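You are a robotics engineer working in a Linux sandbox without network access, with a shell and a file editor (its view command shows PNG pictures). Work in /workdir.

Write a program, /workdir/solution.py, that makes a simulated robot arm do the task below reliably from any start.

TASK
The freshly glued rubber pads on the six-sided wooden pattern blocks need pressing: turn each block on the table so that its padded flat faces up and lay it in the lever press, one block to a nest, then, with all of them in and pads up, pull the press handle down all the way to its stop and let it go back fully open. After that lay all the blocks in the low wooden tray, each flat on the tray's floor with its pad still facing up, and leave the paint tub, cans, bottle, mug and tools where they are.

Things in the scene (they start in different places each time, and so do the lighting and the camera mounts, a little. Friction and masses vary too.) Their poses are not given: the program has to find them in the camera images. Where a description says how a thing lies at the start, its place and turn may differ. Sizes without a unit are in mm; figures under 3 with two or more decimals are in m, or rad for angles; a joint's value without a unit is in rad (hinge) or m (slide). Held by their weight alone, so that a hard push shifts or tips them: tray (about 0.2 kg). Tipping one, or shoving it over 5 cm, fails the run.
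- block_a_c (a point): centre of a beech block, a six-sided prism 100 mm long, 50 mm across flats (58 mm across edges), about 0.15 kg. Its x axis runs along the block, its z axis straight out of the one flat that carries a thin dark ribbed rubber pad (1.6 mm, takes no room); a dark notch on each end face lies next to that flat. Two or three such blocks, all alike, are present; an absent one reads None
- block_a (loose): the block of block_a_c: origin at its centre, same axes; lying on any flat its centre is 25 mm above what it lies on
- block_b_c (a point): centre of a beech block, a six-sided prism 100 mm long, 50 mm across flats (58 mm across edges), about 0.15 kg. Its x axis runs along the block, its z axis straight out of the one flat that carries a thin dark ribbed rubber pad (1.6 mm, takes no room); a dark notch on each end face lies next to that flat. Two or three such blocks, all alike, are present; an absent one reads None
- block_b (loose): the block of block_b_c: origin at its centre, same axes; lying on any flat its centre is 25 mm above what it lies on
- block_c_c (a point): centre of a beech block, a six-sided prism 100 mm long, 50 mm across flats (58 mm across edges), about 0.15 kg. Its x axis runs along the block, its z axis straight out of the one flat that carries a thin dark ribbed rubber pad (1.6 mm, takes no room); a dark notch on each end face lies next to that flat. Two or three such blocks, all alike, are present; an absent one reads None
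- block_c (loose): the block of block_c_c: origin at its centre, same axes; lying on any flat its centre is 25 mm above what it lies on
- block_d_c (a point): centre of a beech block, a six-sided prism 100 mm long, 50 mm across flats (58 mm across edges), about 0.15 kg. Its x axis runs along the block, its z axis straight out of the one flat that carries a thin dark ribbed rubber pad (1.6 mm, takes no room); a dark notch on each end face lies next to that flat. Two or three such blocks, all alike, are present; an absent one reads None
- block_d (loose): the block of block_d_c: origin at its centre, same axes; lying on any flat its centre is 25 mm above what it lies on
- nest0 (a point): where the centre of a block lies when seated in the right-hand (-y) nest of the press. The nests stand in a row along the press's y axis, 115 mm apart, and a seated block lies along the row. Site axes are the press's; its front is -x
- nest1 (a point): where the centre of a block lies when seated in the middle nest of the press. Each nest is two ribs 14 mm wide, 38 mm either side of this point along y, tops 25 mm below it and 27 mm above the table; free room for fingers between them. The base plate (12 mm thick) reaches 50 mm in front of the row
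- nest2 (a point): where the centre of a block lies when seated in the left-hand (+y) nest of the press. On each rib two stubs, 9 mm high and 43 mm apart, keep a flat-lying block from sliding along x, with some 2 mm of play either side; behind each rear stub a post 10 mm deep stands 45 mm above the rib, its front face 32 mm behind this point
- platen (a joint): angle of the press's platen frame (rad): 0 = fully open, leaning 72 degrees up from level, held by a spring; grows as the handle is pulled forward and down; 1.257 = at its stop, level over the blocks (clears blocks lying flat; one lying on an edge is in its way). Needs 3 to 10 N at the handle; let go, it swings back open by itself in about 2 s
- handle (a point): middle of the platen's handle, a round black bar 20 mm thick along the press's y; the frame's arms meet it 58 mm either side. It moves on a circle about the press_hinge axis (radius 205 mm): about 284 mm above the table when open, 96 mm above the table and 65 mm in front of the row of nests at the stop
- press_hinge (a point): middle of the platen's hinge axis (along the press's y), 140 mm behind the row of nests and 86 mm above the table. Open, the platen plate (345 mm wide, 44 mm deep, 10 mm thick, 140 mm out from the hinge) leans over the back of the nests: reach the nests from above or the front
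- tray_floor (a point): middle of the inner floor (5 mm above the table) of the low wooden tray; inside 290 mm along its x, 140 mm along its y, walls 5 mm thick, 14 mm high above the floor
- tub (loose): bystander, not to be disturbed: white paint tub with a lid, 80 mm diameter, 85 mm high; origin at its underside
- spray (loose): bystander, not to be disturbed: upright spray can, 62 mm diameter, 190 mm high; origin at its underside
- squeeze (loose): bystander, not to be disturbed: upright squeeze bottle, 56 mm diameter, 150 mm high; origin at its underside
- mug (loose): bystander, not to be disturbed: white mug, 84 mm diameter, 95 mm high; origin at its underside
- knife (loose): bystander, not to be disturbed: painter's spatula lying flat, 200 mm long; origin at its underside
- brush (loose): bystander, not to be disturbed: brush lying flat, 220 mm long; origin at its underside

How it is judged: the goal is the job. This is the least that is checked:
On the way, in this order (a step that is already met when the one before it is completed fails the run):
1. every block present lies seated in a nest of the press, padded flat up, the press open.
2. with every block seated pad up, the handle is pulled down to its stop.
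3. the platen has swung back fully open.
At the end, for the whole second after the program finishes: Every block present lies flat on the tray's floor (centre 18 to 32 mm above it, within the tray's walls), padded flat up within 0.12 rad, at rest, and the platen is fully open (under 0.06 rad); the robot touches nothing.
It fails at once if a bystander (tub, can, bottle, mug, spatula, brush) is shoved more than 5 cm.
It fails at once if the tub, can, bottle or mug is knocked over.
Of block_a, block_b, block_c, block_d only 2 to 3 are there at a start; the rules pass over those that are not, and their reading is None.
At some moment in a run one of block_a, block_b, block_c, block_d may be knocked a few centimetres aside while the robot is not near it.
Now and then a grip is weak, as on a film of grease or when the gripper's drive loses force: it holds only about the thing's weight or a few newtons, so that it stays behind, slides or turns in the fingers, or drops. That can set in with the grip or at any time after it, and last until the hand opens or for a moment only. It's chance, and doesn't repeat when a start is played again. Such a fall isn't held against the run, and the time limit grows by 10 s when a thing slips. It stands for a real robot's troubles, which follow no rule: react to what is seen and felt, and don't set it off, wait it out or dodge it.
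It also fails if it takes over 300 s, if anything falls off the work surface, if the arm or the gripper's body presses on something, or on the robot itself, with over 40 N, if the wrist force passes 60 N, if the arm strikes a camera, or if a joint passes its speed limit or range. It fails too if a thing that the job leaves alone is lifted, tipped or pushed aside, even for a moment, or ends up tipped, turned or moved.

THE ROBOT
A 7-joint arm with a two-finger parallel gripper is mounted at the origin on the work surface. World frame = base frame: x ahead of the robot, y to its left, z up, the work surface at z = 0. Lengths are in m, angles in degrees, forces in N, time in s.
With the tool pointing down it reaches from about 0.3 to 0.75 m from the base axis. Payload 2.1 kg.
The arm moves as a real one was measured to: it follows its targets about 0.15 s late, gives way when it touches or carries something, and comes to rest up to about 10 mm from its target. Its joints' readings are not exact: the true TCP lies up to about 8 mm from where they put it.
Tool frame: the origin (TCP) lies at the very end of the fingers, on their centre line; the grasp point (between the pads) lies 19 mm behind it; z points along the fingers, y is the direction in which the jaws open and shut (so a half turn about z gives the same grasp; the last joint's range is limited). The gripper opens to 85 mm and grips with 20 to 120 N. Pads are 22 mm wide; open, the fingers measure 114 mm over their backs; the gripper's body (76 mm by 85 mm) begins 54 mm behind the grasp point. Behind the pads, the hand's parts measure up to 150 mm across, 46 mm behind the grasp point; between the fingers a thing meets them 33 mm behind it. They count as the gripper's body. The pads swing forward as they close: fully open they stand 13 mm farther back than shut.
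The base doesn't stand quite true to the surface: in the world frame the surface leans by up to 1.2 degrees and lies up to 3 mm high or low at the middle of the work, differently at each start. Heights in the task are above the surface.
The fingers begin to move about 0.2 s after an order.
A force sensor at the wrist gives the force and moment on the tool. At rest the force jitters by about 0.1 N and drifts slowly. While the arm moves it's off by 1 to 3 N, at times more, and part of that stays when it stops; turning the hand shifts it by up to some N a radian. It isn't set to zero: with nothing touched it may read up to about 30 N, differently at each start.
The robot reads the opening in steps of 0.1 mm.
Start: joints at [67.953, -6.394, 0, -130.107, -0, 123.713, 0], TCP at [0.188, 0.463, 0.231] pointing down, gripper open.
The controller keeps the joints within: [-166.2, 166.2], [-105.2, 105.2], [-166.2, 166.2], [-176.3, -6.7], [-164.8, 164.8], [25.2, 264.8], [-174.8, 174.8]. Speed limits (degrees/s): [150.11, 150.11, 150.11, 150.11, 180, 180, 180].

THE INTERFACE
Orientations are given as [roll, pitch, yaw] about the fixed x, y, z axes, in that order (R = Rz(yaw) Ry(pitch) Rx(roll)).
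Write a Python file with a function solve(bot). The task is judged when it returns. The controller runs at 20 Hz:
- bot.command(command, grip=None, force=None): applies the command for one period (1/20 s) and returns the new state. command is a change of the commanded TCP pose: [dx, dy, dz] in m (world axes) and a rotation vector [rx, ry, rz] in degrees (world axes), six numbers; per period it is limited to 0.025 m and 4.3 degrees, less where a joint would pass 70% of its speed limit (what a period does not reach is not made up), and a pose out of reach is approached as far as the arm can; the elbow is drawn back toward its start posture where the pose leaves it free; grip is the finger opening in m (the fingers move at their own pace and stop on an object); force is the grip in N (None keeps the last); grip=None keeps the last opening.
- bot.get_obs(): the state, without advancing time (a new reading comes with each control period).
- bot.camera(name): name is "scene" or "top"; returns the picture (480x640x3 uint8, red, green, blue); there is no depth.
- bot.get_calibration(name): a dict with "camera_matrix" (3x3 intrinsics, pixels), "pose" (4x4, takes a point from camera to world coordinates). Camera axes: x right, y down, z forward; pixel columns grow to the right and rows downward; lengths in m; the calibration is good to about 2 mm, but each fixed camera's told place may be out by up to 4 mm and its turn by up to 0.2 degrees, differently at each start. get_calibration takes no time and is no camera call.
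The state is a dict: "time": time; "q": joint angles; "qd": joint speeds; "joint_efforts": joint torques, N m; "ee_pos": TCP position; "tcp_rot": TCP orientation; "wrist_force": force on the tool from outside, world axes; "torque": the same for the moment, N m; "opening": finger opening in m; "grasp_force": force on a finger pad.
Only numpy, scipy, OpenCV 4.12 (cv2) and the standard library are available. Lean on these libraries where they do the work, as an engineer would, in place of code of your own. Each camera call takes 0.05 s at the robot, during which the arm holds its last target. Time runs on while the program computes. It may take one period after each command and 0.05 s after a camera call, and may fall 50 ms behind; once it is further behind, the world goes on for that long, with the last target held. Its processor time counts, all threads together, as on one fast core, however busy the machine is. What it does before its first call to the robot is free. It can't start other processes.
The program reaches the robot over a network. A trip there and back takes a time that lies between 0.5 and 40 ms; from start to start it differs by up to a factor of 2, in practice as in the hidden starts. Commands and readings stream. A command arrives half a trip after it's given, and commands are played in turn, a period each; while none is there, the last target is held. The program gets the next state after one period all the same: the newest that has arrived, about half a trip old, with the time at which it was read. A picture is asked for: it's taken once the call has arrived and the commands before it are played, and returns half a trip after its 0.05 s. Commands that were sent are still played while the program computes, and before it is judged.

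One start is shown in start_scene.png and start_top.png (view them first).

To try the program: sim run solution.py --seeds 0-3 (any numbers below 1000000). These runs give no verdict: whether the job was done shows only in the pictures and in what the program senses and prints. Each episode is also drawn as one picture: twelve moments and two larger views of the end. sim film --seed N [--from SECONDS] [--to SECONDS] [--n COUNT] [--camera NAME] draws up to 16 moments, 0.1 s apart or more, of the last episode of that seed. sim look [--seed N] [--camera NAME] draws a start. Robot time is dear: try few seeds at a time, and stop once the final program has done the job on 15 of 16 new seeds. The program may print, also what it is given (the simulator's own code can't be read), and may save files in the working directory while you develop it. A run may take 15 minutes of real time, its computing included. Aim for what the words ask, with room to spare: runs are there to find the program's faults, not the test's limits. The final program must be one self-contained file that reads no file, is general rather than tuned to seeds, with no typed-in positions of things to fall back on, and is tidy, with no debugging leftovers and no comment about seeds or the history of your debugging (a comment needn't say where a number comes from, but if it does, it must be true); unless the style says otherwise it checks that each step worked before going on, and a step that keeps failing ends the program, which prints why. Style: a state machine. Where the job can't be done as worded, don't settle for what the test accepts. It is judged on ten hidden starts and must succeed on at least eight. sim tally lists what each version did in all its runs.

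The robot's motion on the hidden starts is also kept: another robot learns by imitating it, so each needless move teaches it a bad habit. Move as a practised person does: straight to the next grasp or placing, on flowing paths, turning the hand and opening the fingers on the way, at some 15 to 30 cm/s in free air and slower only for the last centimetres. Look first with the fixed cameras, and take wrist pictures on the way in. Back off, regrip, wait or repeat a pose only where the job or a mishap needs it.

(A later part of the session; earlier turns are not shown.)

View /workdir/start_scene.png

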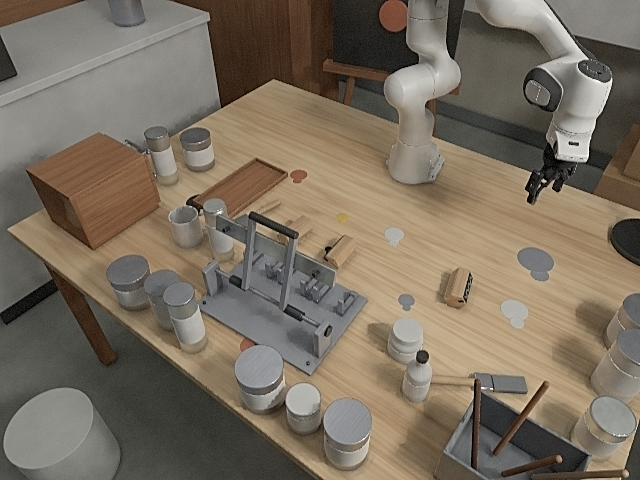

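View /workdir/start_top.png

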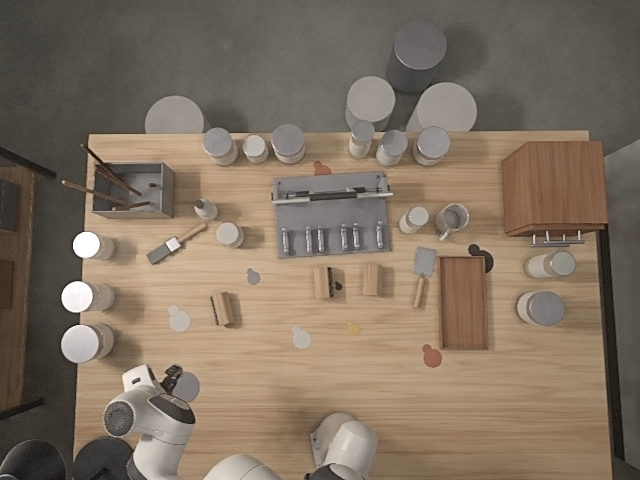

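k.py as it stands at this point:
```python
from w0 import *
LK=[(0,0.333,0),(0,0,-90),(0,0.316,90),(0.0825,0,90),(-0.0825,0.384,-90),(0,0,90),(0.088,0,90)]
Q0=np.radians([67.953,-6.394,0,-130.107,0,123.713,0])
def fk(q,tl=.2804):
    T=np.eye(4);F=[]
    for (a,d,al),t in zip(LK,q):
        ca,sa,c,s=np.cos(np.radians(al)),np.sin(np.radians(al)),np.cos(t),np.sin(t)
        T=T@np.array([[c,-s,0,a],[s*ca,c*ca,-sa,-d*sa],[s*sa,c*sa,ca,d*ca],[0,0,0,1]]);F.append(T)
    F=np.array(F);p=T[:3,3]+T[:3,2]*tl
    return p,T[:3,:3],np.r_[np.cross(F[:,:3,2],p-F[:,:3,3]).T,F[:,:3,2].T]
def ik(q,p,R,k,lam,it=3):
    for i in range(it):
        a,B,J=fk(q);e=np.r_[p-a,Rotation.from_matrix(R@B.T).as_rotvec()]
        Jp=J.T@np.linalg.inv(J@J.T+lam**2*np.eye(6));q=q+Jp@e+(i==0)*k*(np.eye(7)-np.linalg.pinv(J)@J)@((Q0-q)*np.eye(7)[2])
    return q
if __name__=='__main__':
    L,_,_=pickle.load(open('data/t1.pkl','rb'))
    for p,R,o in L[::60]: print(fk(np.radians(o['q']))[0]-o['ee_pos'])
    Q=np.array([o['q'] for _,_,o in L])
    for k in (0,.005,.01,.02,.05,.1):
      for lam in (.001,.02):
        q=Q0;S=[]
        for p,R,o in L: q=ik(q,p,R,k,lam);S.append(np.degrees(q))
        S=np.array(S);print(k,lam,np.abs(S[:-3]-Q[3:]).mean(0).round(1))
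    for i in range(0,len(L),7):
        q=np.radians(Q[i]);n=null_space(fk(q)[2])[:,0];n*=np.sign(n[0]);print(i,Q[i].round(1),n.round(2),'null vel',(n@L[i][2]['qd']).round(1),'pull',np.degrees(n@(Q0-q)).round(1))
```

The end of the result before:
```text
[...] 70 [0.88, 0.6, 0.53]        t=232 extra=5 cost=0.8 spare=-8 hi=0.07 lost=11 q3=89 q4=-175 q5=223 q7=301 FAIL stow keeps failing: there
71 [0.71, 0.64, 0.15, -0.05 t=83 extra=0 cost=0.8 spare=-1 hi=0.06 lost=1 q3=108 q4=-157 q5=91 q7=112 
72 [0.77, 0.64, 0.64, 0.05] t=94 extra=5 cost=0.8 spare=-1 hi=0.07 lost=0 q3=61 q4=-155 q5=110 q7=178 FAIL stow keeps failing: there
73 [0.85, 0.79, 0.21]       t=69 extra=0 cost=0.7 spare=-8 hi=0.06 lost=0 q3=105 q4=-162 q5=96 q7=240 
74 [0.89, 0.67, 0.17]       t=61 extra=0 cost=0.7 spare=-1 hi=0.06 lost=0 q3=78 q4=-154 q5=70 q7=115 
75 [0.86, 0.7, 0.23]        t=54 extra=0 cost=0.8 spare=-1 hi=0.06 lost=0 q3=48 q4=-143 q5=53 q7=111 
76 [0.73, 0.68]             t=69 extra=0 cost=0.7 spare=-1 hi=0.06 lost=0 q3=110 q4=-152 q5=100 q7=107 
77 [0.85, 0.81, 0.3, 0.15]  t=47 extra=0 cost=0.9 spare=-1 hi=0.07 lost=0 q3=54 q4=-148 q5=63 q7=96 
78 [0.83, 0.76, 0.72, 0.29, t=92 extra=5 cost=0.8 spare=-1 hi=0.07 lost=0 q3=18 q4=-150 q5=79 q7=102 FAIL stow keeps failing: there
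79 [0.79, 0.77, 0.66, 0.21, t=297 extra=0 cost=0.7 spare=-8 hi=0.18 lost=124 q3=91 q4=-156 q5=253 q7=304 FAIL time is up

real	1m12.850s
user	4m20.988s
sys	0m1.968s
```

```bash
cd /workdir; for s in 0 4 27 47 11 14; do echo == $s; head -1 data/mock$s.txt; grep -E "q=" data/mock$s.txt | grep -v choose | cut -c1-80 | head -18; done
cat > k3.py <<'E'
from k import *
from multiprocessing import Pool
def sim(q,wps,sp,hold=8):
    poses=timed(np.array(wps),sp if type(sp)==list else [sp]*(len(wps)-1),q);poses=np.r_[poses,[poses[-1]]*hold];S=[q]
    for P in poses:
        q=ik(q,to_world(P,-GRIP_DEPTH*UP),axes_of(P)@np.diag([1,-1,-1]),.05,.005,2);S.append(q)
    return np.array(S)
def trial(a):
    i,mode=a;r=np.random.default_rng(i);pr=pose_at([r.uniform(.56,.635),r.uniform(-.02,.088),0],r.uniform(-.09,.09));side=r.choice([-1,1]);n=r.choice([-1,0,1,1])
    N=pose_at(to_world(pr,[0,n*.115,.052]),pr[5]-side*np.pi/2,side*LEAN)
    A=pose_at([r.uniform(.38,.5),r.uniform(-.15,.4),.025],r.uniform(-.4,.4),-side*LEAN)
    B=backed(pose_at([r.uniform(.38,.5),r.uniform(-.15,.4),.025],r.uniform(-.4,.4),r.choice([-1,1])*LEAN),.06)
    if r.random()<.4:B=pose_at(to_world(pr,handle_point(HANDLE_OPEN))+[0,0,.04],pr[5]-np.pi/2,.05)
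    q=sim(Q0,[pose_at([.188,.463,.241],1.186),A],.28,40)[-1];O=raised(N,.038);W=backed(N,.06)
    def un(P,f,d=(0,0,0)): P=P+pose_at(d);P[3]*=f;return P
    win={0:[],1:[un(O,.3,(-.04,0,.02))],2:[un(O,.3,(-.01,0,.02))],3:[un(O,0,(-.02,0,.02))],4:[]}[mode]
    wout={0:[W],1:[un(W,.3)],2:[un(raised(N,.055),.3)],3:[un(raised(N,.055),0,(-.02,0,0))],4:[un(raised(N,.055),.1,(-.015,0,0))]}[mode]
    S1=sim(q,[A,raised(A,.035),*win,O],.28);S2=sim(S1[-1],[O,N],.04,14);S3=sim(S2[-1],[N,*wout,B],.28)
    o=[]
    for S in(np.r_[S1,S2],S3):
        d=np.abs(np.diff(S,axis=0));o+=[len(S)*.05,(d*20/JOINT_SPEEDS).max(),np.degrees(d.sum()),np.degrees(abs(S[:,4]).max()),np.degrees(abs(S[:,2]).max())]
    return o
if __name__=='__main__':
  for m in range(5):
    X=np.array(Pool(4).map(trial,[(i,m) for i in range(200)]));print(m);print(np.percentile(X,[50,90,98,100],axis=0).round(1))
E
OMP_NUM_THREADS=1 python3 k3.py
```

```text
== 0
[0.85, 0.77, 0.11, -0.09] press [ 0.592  0.004  0.     0.     0.    -0.02 ] tray [ 0.438 -0.342  0.     0.     0.    -0.035]
  0.00 reach q=[  68.   -6.    0. -130.    0.  124.    0.] trim=[0. 0. 0. 0. 0. 
  2.80 pick q=[ 56.  67.  -7. -40. -15.  86.  45.] trim=[-0. -0.  0.  3.  0.  6.
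  4.75 turn q=[ 53.  62.  -3. -55. -19.  97.  48.] trim=[-0.  0.  1.  0.  0.  0.
  7.30 pick q=[  16.   41.   24. -107.   30.  155.   -1.] trim=[ 0.  0.  1. -4. 
 10.10 turn q=[ 55.  62.  -6. -56. -16.  97.  47.] trim=[ 0.  0.  0.  3.  0. -0.
 12.65 pick q=[  18.   40.   22. -106.   32.  155.   -3.] trim=[ 0.  0.  1. -4. 
 15.45 seat q=[ 55.  62.  -7. -55. -15.  97.  47.] trim=[ 0.  0.  0.  3.  0. -0.
 20.50 reach q=[  31.   25.  -14. -138.   20.  192.   91.] trim=[ 0.  0.  1. -0.
 24.55 pick q=[ -15.   29.    3. -120. -140.  227.  133.] trim=[  0.   0.   0.  
 26.50 seat q=[ -13.   35.    3. -121. -135.  221.  128.] trim=[ 0. -0.  0. -0. 
 31.35 take_handle q=[   0.   28.    2. -112. -191.  190.  104.] trim=[ 0.  0.  
159.35 pull q=[ -16.   67.   77.  -31. -247.  280.  286.] trim=[ 1874.  -207.   
220.10 let_open q=[ -15.   28.   20. -106. -196.  215.  286.] trim=[ 2716.  -282
223.25 reach q=[ -15.   67.   74.  -31. -245.  278.  287.] trim=[ 2734.  -286.  
261.80 pick q=[ -18.   56.   36.  -66. -211.  248.  288.] trim=[ 3297.  -333.   
263.75 stow q=[  -8.   57.   15.  -65. -194.  240.  279.] trim=[ 3297.  -333.   
267.00 reach q=[ -35.   72.    4.  -41. -183.  248.  239.] trim=[ 3297.  -333.  
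270.40 pick q=[  10.   55.    2.  -57. -180.  248.  282.] trim=[ 3297.  -334.   
== 4
[0.87, 0.86, 0.77] press [ 0.602 -0.017  0.     0.     0.    -0.067] tray [ 0.401 -0.32   0.     0.     0.    -0.071]
  0.00 reach q=[  68.   -6.    0. -130.    0.  124.    0.] trim=[0. 0. 0. 0. 0. 
  2.90 pick q=[  46.   24.   -7. -116.  -23.  118.   52.] trim=[-0.  0.  0.  3. 
  4.85 turn q=[  40.   28.   -4. -119.  -27.  125.   55.] trim=[-0.  0.  1.  0. 
  7.60 pick q=[   1.   23.   15. -132.   53.  150.  -34.] trim=[-0.  0.  1. -4. 
 10.55 seat q=[  42.   31.  -10. -114.  -24.  125.   49.] trim=[ 0.  0.  0.  3. 
 16.40 reach q=[  32.   28.  -27. -133.  -39.  189.  145.] trim=[-0. -0.  1. -0.
 19.70 pick q=[  -2.   31.   -9. -118. -137.  232.  128.] trim=[ -0.  -0.   0.  
 21.65 seat q=[  -5.   37.   -2. -118. -135.  225.  126.] trim=[ 0. -0.  1. -0. 
 26.45 reach q=[   1.   30.   -0. -109. -191.  192.  105.] trim=[-0.  0.  1. -0.
 30.05 pick q=[   9.   56.   36.  -72. -185.  222.   35.] trim=[ 0. -0. -0. -0. 
 32.00 turn q=[  21.   62.   19.  -63. -167.  221.   23.] trim=[ 0. -0.  1. -0. 
 33.50 pick q=[  22.   59.   13.  -67. -158.  221.   16.] trim=[ 0.  0.  1. -0. 
123.40 recover q=[  61.  100.  -89.  -28. -111.  279.   35.] trim=[ 1331.  1174.
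149.70 reach q=[  61.   95.  -93.  -28. -110.  285.   33.] trim=[ 1706.  1566.  
242.35 pick q=[  58.   95.  -99.  -31. -103.  285.   27.] trim=[ 3046.  2956.   
299.05 recover q=[  58.   99.  -92.  -35. -105.  278.   26.] trim=[ 3897.  3806.
== 27
[0.84, 0.8, 0.72, -0.13] press [ 0.599  0.071  0.     0.     0.    -0.021] tray [ 0.481 -0.303  0.     0.     0.    -0.056]
  0.00 reach q=[  68.   -6.    0. -130.    0.  124.    0.] trim=[0. 0. 0. 0. 0. 
  2.70 pick q=[  51.   18.   -6. -124.  -24.  121.   57.] trim=[-0.  0.  0.  4. 
  4.65 turn q=[  45.   23.   -3. -127.  -28.  128.   60.] trim=[-0.  0.  1.  0. 
  7.55 pick q=[  14.   14.   12. -145.   72.  154.  -47.] trim=[ 0. -0.  1. -3. 
 10.80 seat q=[  51.   23.   -9. -128.  -26.  129.   58.] trim=[ 0.  0.  0.  3. 
 15.40 reach q=[  48.   29.  -26. -134.   13.  188.  107.] trim=[-0. -0.  1. -0.
 19.40 pick q=[ -13.   33.   -1. -113. -138.  230.  133.] trim=[ -0.   0.   0.  
 21.35 turn q=[ -12.   39.    1. -113. -135.  224.  130.] trim=[ 0. -0.  1. -0. 
 24.00 pick q=[  48.   47.  -22. -101. -193.  229.  219.] trim=[ 0.  0.  1.  4. 
 26.95 turn q=[ -24.   39.   15. -115. -146.  219.  138.] trim=[ 0. -0.  0. -4. 
 29.65 pick q=[  44.   45.  -17. -101. -198.  230.  223.] trim=[ 0. -0.  1.  4. 
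 32.60 seat q=[ -26.   39.   18. -115. -149.  218.  140.] trim=[ 0. -0.  0. -4. 
 37.15 reach q=[  19.   29.   -5. -112. -209.  190.  134.] trim=[ 0. -0.  1. -0.
106.35 pick q=[  34.   90.   70.  -28. -256.  290.   82.] trim=[1000.  998.   82
167.25 recover q=[  31.   94.   68.  -32. -257.  284.   84.] trim=[1913. 1912. -
187.60 reach q=[  32.   89.   69.  -29. -256.  290.   81.] trim=[2198. 2212. -46
239.85 pick q=[  32.   89.   70.  -29. -256.  290.   81.] trim=[2964. 2995. -683
288.75 recover q=[  33.   90.   67.  -31. -254.  270.   74.] trim=[ 3661.  3728.
== 47
[0.81, 0.81, 0.28, 0.05] press [ 0.604 -0.004  0.     0.     0.    -0.062] tray [ 0.448 -0.343  0.     0.     0.     0.07 ]
  0.00 reach q=[  68.   -6.    0. -130.    0.  124.    0.] trim=[0. 0. 0. 0. 0. 
  2.90 pick q=[  33.   13.   -8. -136.   63.  148.  -28.] trim=[-0.  0.  0. -3. 
  4.85 seat q=[  30.   22.   -1. -132.   71.  153.  -34.] trim=[-0. -0.  1. -0. 
  9.40 reach q=[  36.   28.  -30. -132.  -41.  189.  -32.] trim=[-0.  0.  1.  0.
 12.30 pick q=[  -8.   20.   -6. -137. -119.  217.  -50.] trim=[  0.   0.   0.  
 14.25 turn q=[ -11.   28.    1. -136. -110.  211.  -60.] trim=[-0. -0.  1.  0. 
 17.10 pick q=[  46.   53.  -21.  -90. -184.  242.   49.] trim=[ 0. -0.  1. -4. 
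 20.15 turn q=[ -34.   32.   27. -131. -135.  202.  -37.] trim=[-0. -0.  0.  3. 
 23.00 pick q=[  41.   52.  -14.  -90. -190.  242.   54.] trim=[ 0. -0.  1. -4. 
 26.00 seat q=[ -37.   33.   30. -130. -141.  202.  -31.] trim=[-0. -0.  0.  4. 
 33.50 take_handle q=[   7.   30.  -14. -112. -147.  191.  239.] trim=[-0. -0.  
111.25 pull q=[  13.   68.  -77.  -28. -111.  281.  259.] trim=[1130.   95.  149
175.25 let_open q=[  -8.  112.  -21.   49. -162.  282.  282.] trim=[2029.  142. 
178.80 reach q=[  15.   68.  -73.  -31. -116.  278.  256.] trim=[2055.  127.  20
219.60 pick q=[  12.   57.  -27.  -59. -156.  249.  261.] trim=[ 2619.   161.   
221.55 stow q=[   5.   60.  -11.  -59. -169.  242.  268.] trim=[ 2619.   161.   
224.75 reach q=[ -32.   72.   -2.  -39. -178.  249.  233.] trim=[ 2618.   162.  
228.05 pick q=[  11.   62.   -1.  -45. -179.  253.  284.] trim=[ 2619.   160.   
== 11
[0.85, 0.78] press [ 0.596  0.033  0.     0.     0.    -0.075] tray [ 0.403 -0.383  0.     0.     0.    -0.059]
  0.00 reach q=[  68.   -6.    0. -130.    0.  124.    0.] trim=[0. 0. 0. 0. 0. 
  2.65 pick q=[  39.   16.   -5. -132.   59.  147.  -27.] trim=[-0.  0.  0. -4. 
  4.60 turn q=[  38.   25.   -0. -128.   66.  152.  -32.] trim=[ 0. -0.  1. -0. 
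  7.25 pick q=[  66.   40.  -17. -101.  -13.  118.   50.] trim=[ 0. -0.  1.  4. 
 10.10 turn q=[  21.   26.   17. -129.   57.  158.  -27.] trim=[ 0. -0.  0. -4. 
 12.75 pick q=[  62.   39.  -12. -101.  -17.  118.   52.] trim=[ 0. -0.  1.  4. 
 15.60 seat q=[  17.   26.   21. -129.   55.  159.  -25.] trim=[ 0. -0.  0. -4. 
 20.15 reach q=[  34.   28.  -27. -127.  -69.  183.   -3.] trim=[ 0. -0.  1. -0.
 23.05 pick q=[  27.   17.   -6. -128.  -31.  125.   51.] trim=[ 0.  0. -0. -0. 
 25.00 seat q=[  21.   22.   -4. -129.  -36.  132.   55.] trim=[ 0.  0.  0. -0. 
 29.45 take_handle q=[  17.   24.   -9. -140.   15.  194.   88.] trim=[ 0. -0.  
 37.30 pull q=[ 25.  23. -27. -89.  10. 112.  91.] trim=[-0.  0.  1. -0. -0.  0.
 40.20 let_open q=[  11.    9.   -7. -142.   -4.  164.  103.] trim=[ 0.  0.  0. 
 42.30 reach q=[  5.  19.  -3. -92.   0. 115.  97.] trim=[-1.  0. -1.  4. -0. -0
 45.00 pick q=[   4.   20.   -0. -117.   -0.  138.   98.] trim=[-0.  0.  0. -0. 
 46.95 stow q=[   4.   27.   -0. -117.   -0.  145.   98.] trim=[ 0.  0.  0. -0. 
 50.40 reach q=[ -35.   32.   -4. -112.    4.  145.   52.] trim=[ 0.  0.  1. -0.
 54.05 pick q=[   8.   24.    6. -111.   -4.  135.  111.] trim=[-0. -0.  0. -0. 
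== 14
[0.73, 0.67, 0.61, 0.22] press [0.605 0.021 0.    0.    0.    0.063] tray [ 0.393 -0.328  0.     0.     0.     0.069]
  0.00 reach q=[  68.   -6.    0. -130.    0.  124.    0.] trim=[0. 0. 0. 0. 0. 
  2.65 pick q=[  43.    1.  -12. -154.   67.  151.  -38.] trim=[-0.  0.  0. -4. 
  4.60 turn q=[  38.   12.   -3. -148.   83.  154.  -49.] trim=[ 0. -0.  1. -0. 
  7.70 pick q=[  60.   23.  -10. -129.  -22.  128.   62.] trim=[ 0. -0.  1.  4. 
 10.95 turn q=[  26.   12.    9. -148.   81.  156.  -48.] trim=[ 0. -0.  0. -3. 
 14.05 pick q=[  57.   23.   -7. -129.  -24.  128.   62.] trim=[ 0. -0.  1.  4. 
 17.30 seat q=[  25.   12.   10. -149.   81.  156.  -48.] trim=[ 0. -0.  0. -3. 
 22.00 reach q=[  37.   28.  -31. -134.  -45.  193.  -33.] trim=[ 0. -0.  1. -0.
 25.60 pick q=[   8.   18.   15. -127.  -32.  120. -120.] trim=[ 0.  0. -0. -8. 
 27.55 turn q=[  15.   22.    5. -130.  -35.  128. -119.] trim=[ 0.  0.  1. -0. 
 30.45 pick q=[  -7.   17.   19. -142.   70.  158. -221.] trim=[ 0. -0.  1.  3. 
 33.65 turn q=[  36.   27.   -9. -121.  -22.  125. -122.] trim=[ 0.  0.  0. -4. 
 36.40 pick q=[  -3.   17.   15. -142.   71.  157. -222.] trim=[ 0. -0.  1.  4. 
 39.55 seat q=[  37.   27.  -10. -121.  -22.  125. -122.] trim=[ 0.  0.  0. -4. 
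 44.20 reach q=[  -9.   25.   17. -137.   33.  195. -123.] trim=[ 0. -0.  1.  0.
 47.15 pick q=[   7.   10.    1. -138.  -38.  130. -129.] trim=[ 0. -0. -0. -7. 
 49.10 seat q=[   5.   17.   -1. -139.  -45.  137. -125.] trim=[ 0.  0.  0.  0. 
 53.75 take_handle q=[ -27.   29.   27. -125.   79.  188. -181.] trim=[ 0. -0.  
0
[[  5.4   0.4 306.9  54.6  22.2   3.6   0.5 377.7  39.   32.2]
 [  5.9   0.5 408.9  82.   33.8   4.6   0.5 567.6  74.1  75.7]
 [  6.2   0.5 466.3 107.1  43.1   5.1   0.6 658.5 106.5  80.4]
 [  6.2   0.5 549.  112.7  47.4   5.4   0.9 700.5 138.6  90.2]]
1
[[  5.6   0.4 333.4  52.   22.2   3.6   0.5 370.9  37.8  21.3]
 [  6.1   0.4 427.8  73.6  35.1   4.6   0.5 490.4  59.3  34.7]
 [  6.4   0.5 501.2  95.8  41.5   4.9   0.5 573.6  75.6  41.1]
 [  6.6   0.5 566.6 108.8  45.1   5.1   0.6 635.2  84.2  49.4]]
2
[[  5.6   0.4 334.   51.5  21.9   3.6   0.5 375.4  34.7  21. ]
 [  6.1   0.4 424.2  73.6  34.6   4.6   0.5 483.4  57.7  33.6]
 [  6.3   0.5 485.3  95.8  40.6   4.9   0.5 569.8  75.6  40.4]
 [  6.5   0.5 565.9 108.8  41.9   5.1   0.5 648.9  81.6  52.5]]
3
[[  5.8   0.4 349.4  51.2  21.9   3.8   0.5 384.3  33.8  20.7]
 [  6.2   0.5 442.7  73.4  34.6   4.8   0.5 492.4  55.4  33. ]
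 [  6.4   0.5 505.5  95.8  40.    5.    0.5 571.6  75.6  37.7]
 [  6.6   0.5 589.7 108.8  41.1   5.2   0.6 608.1  80.7  44. ]]
4
[[  5.4   0.4 306.9  54.6  22.2   3.8   0.5 420.6  42.2  23.3]
 [  5.9   0.5 408.9  82.   33.8   5.    0.5 526.9  72.9  31.3]
 [  6.2   0.5 466.3 107.1  43.1   5.3   0.5 565.7 102.   40.4]
 [  6.2   0.5 549.  112.7  47.4   5.6   0.6 600.1 112.6  44.5]]
```

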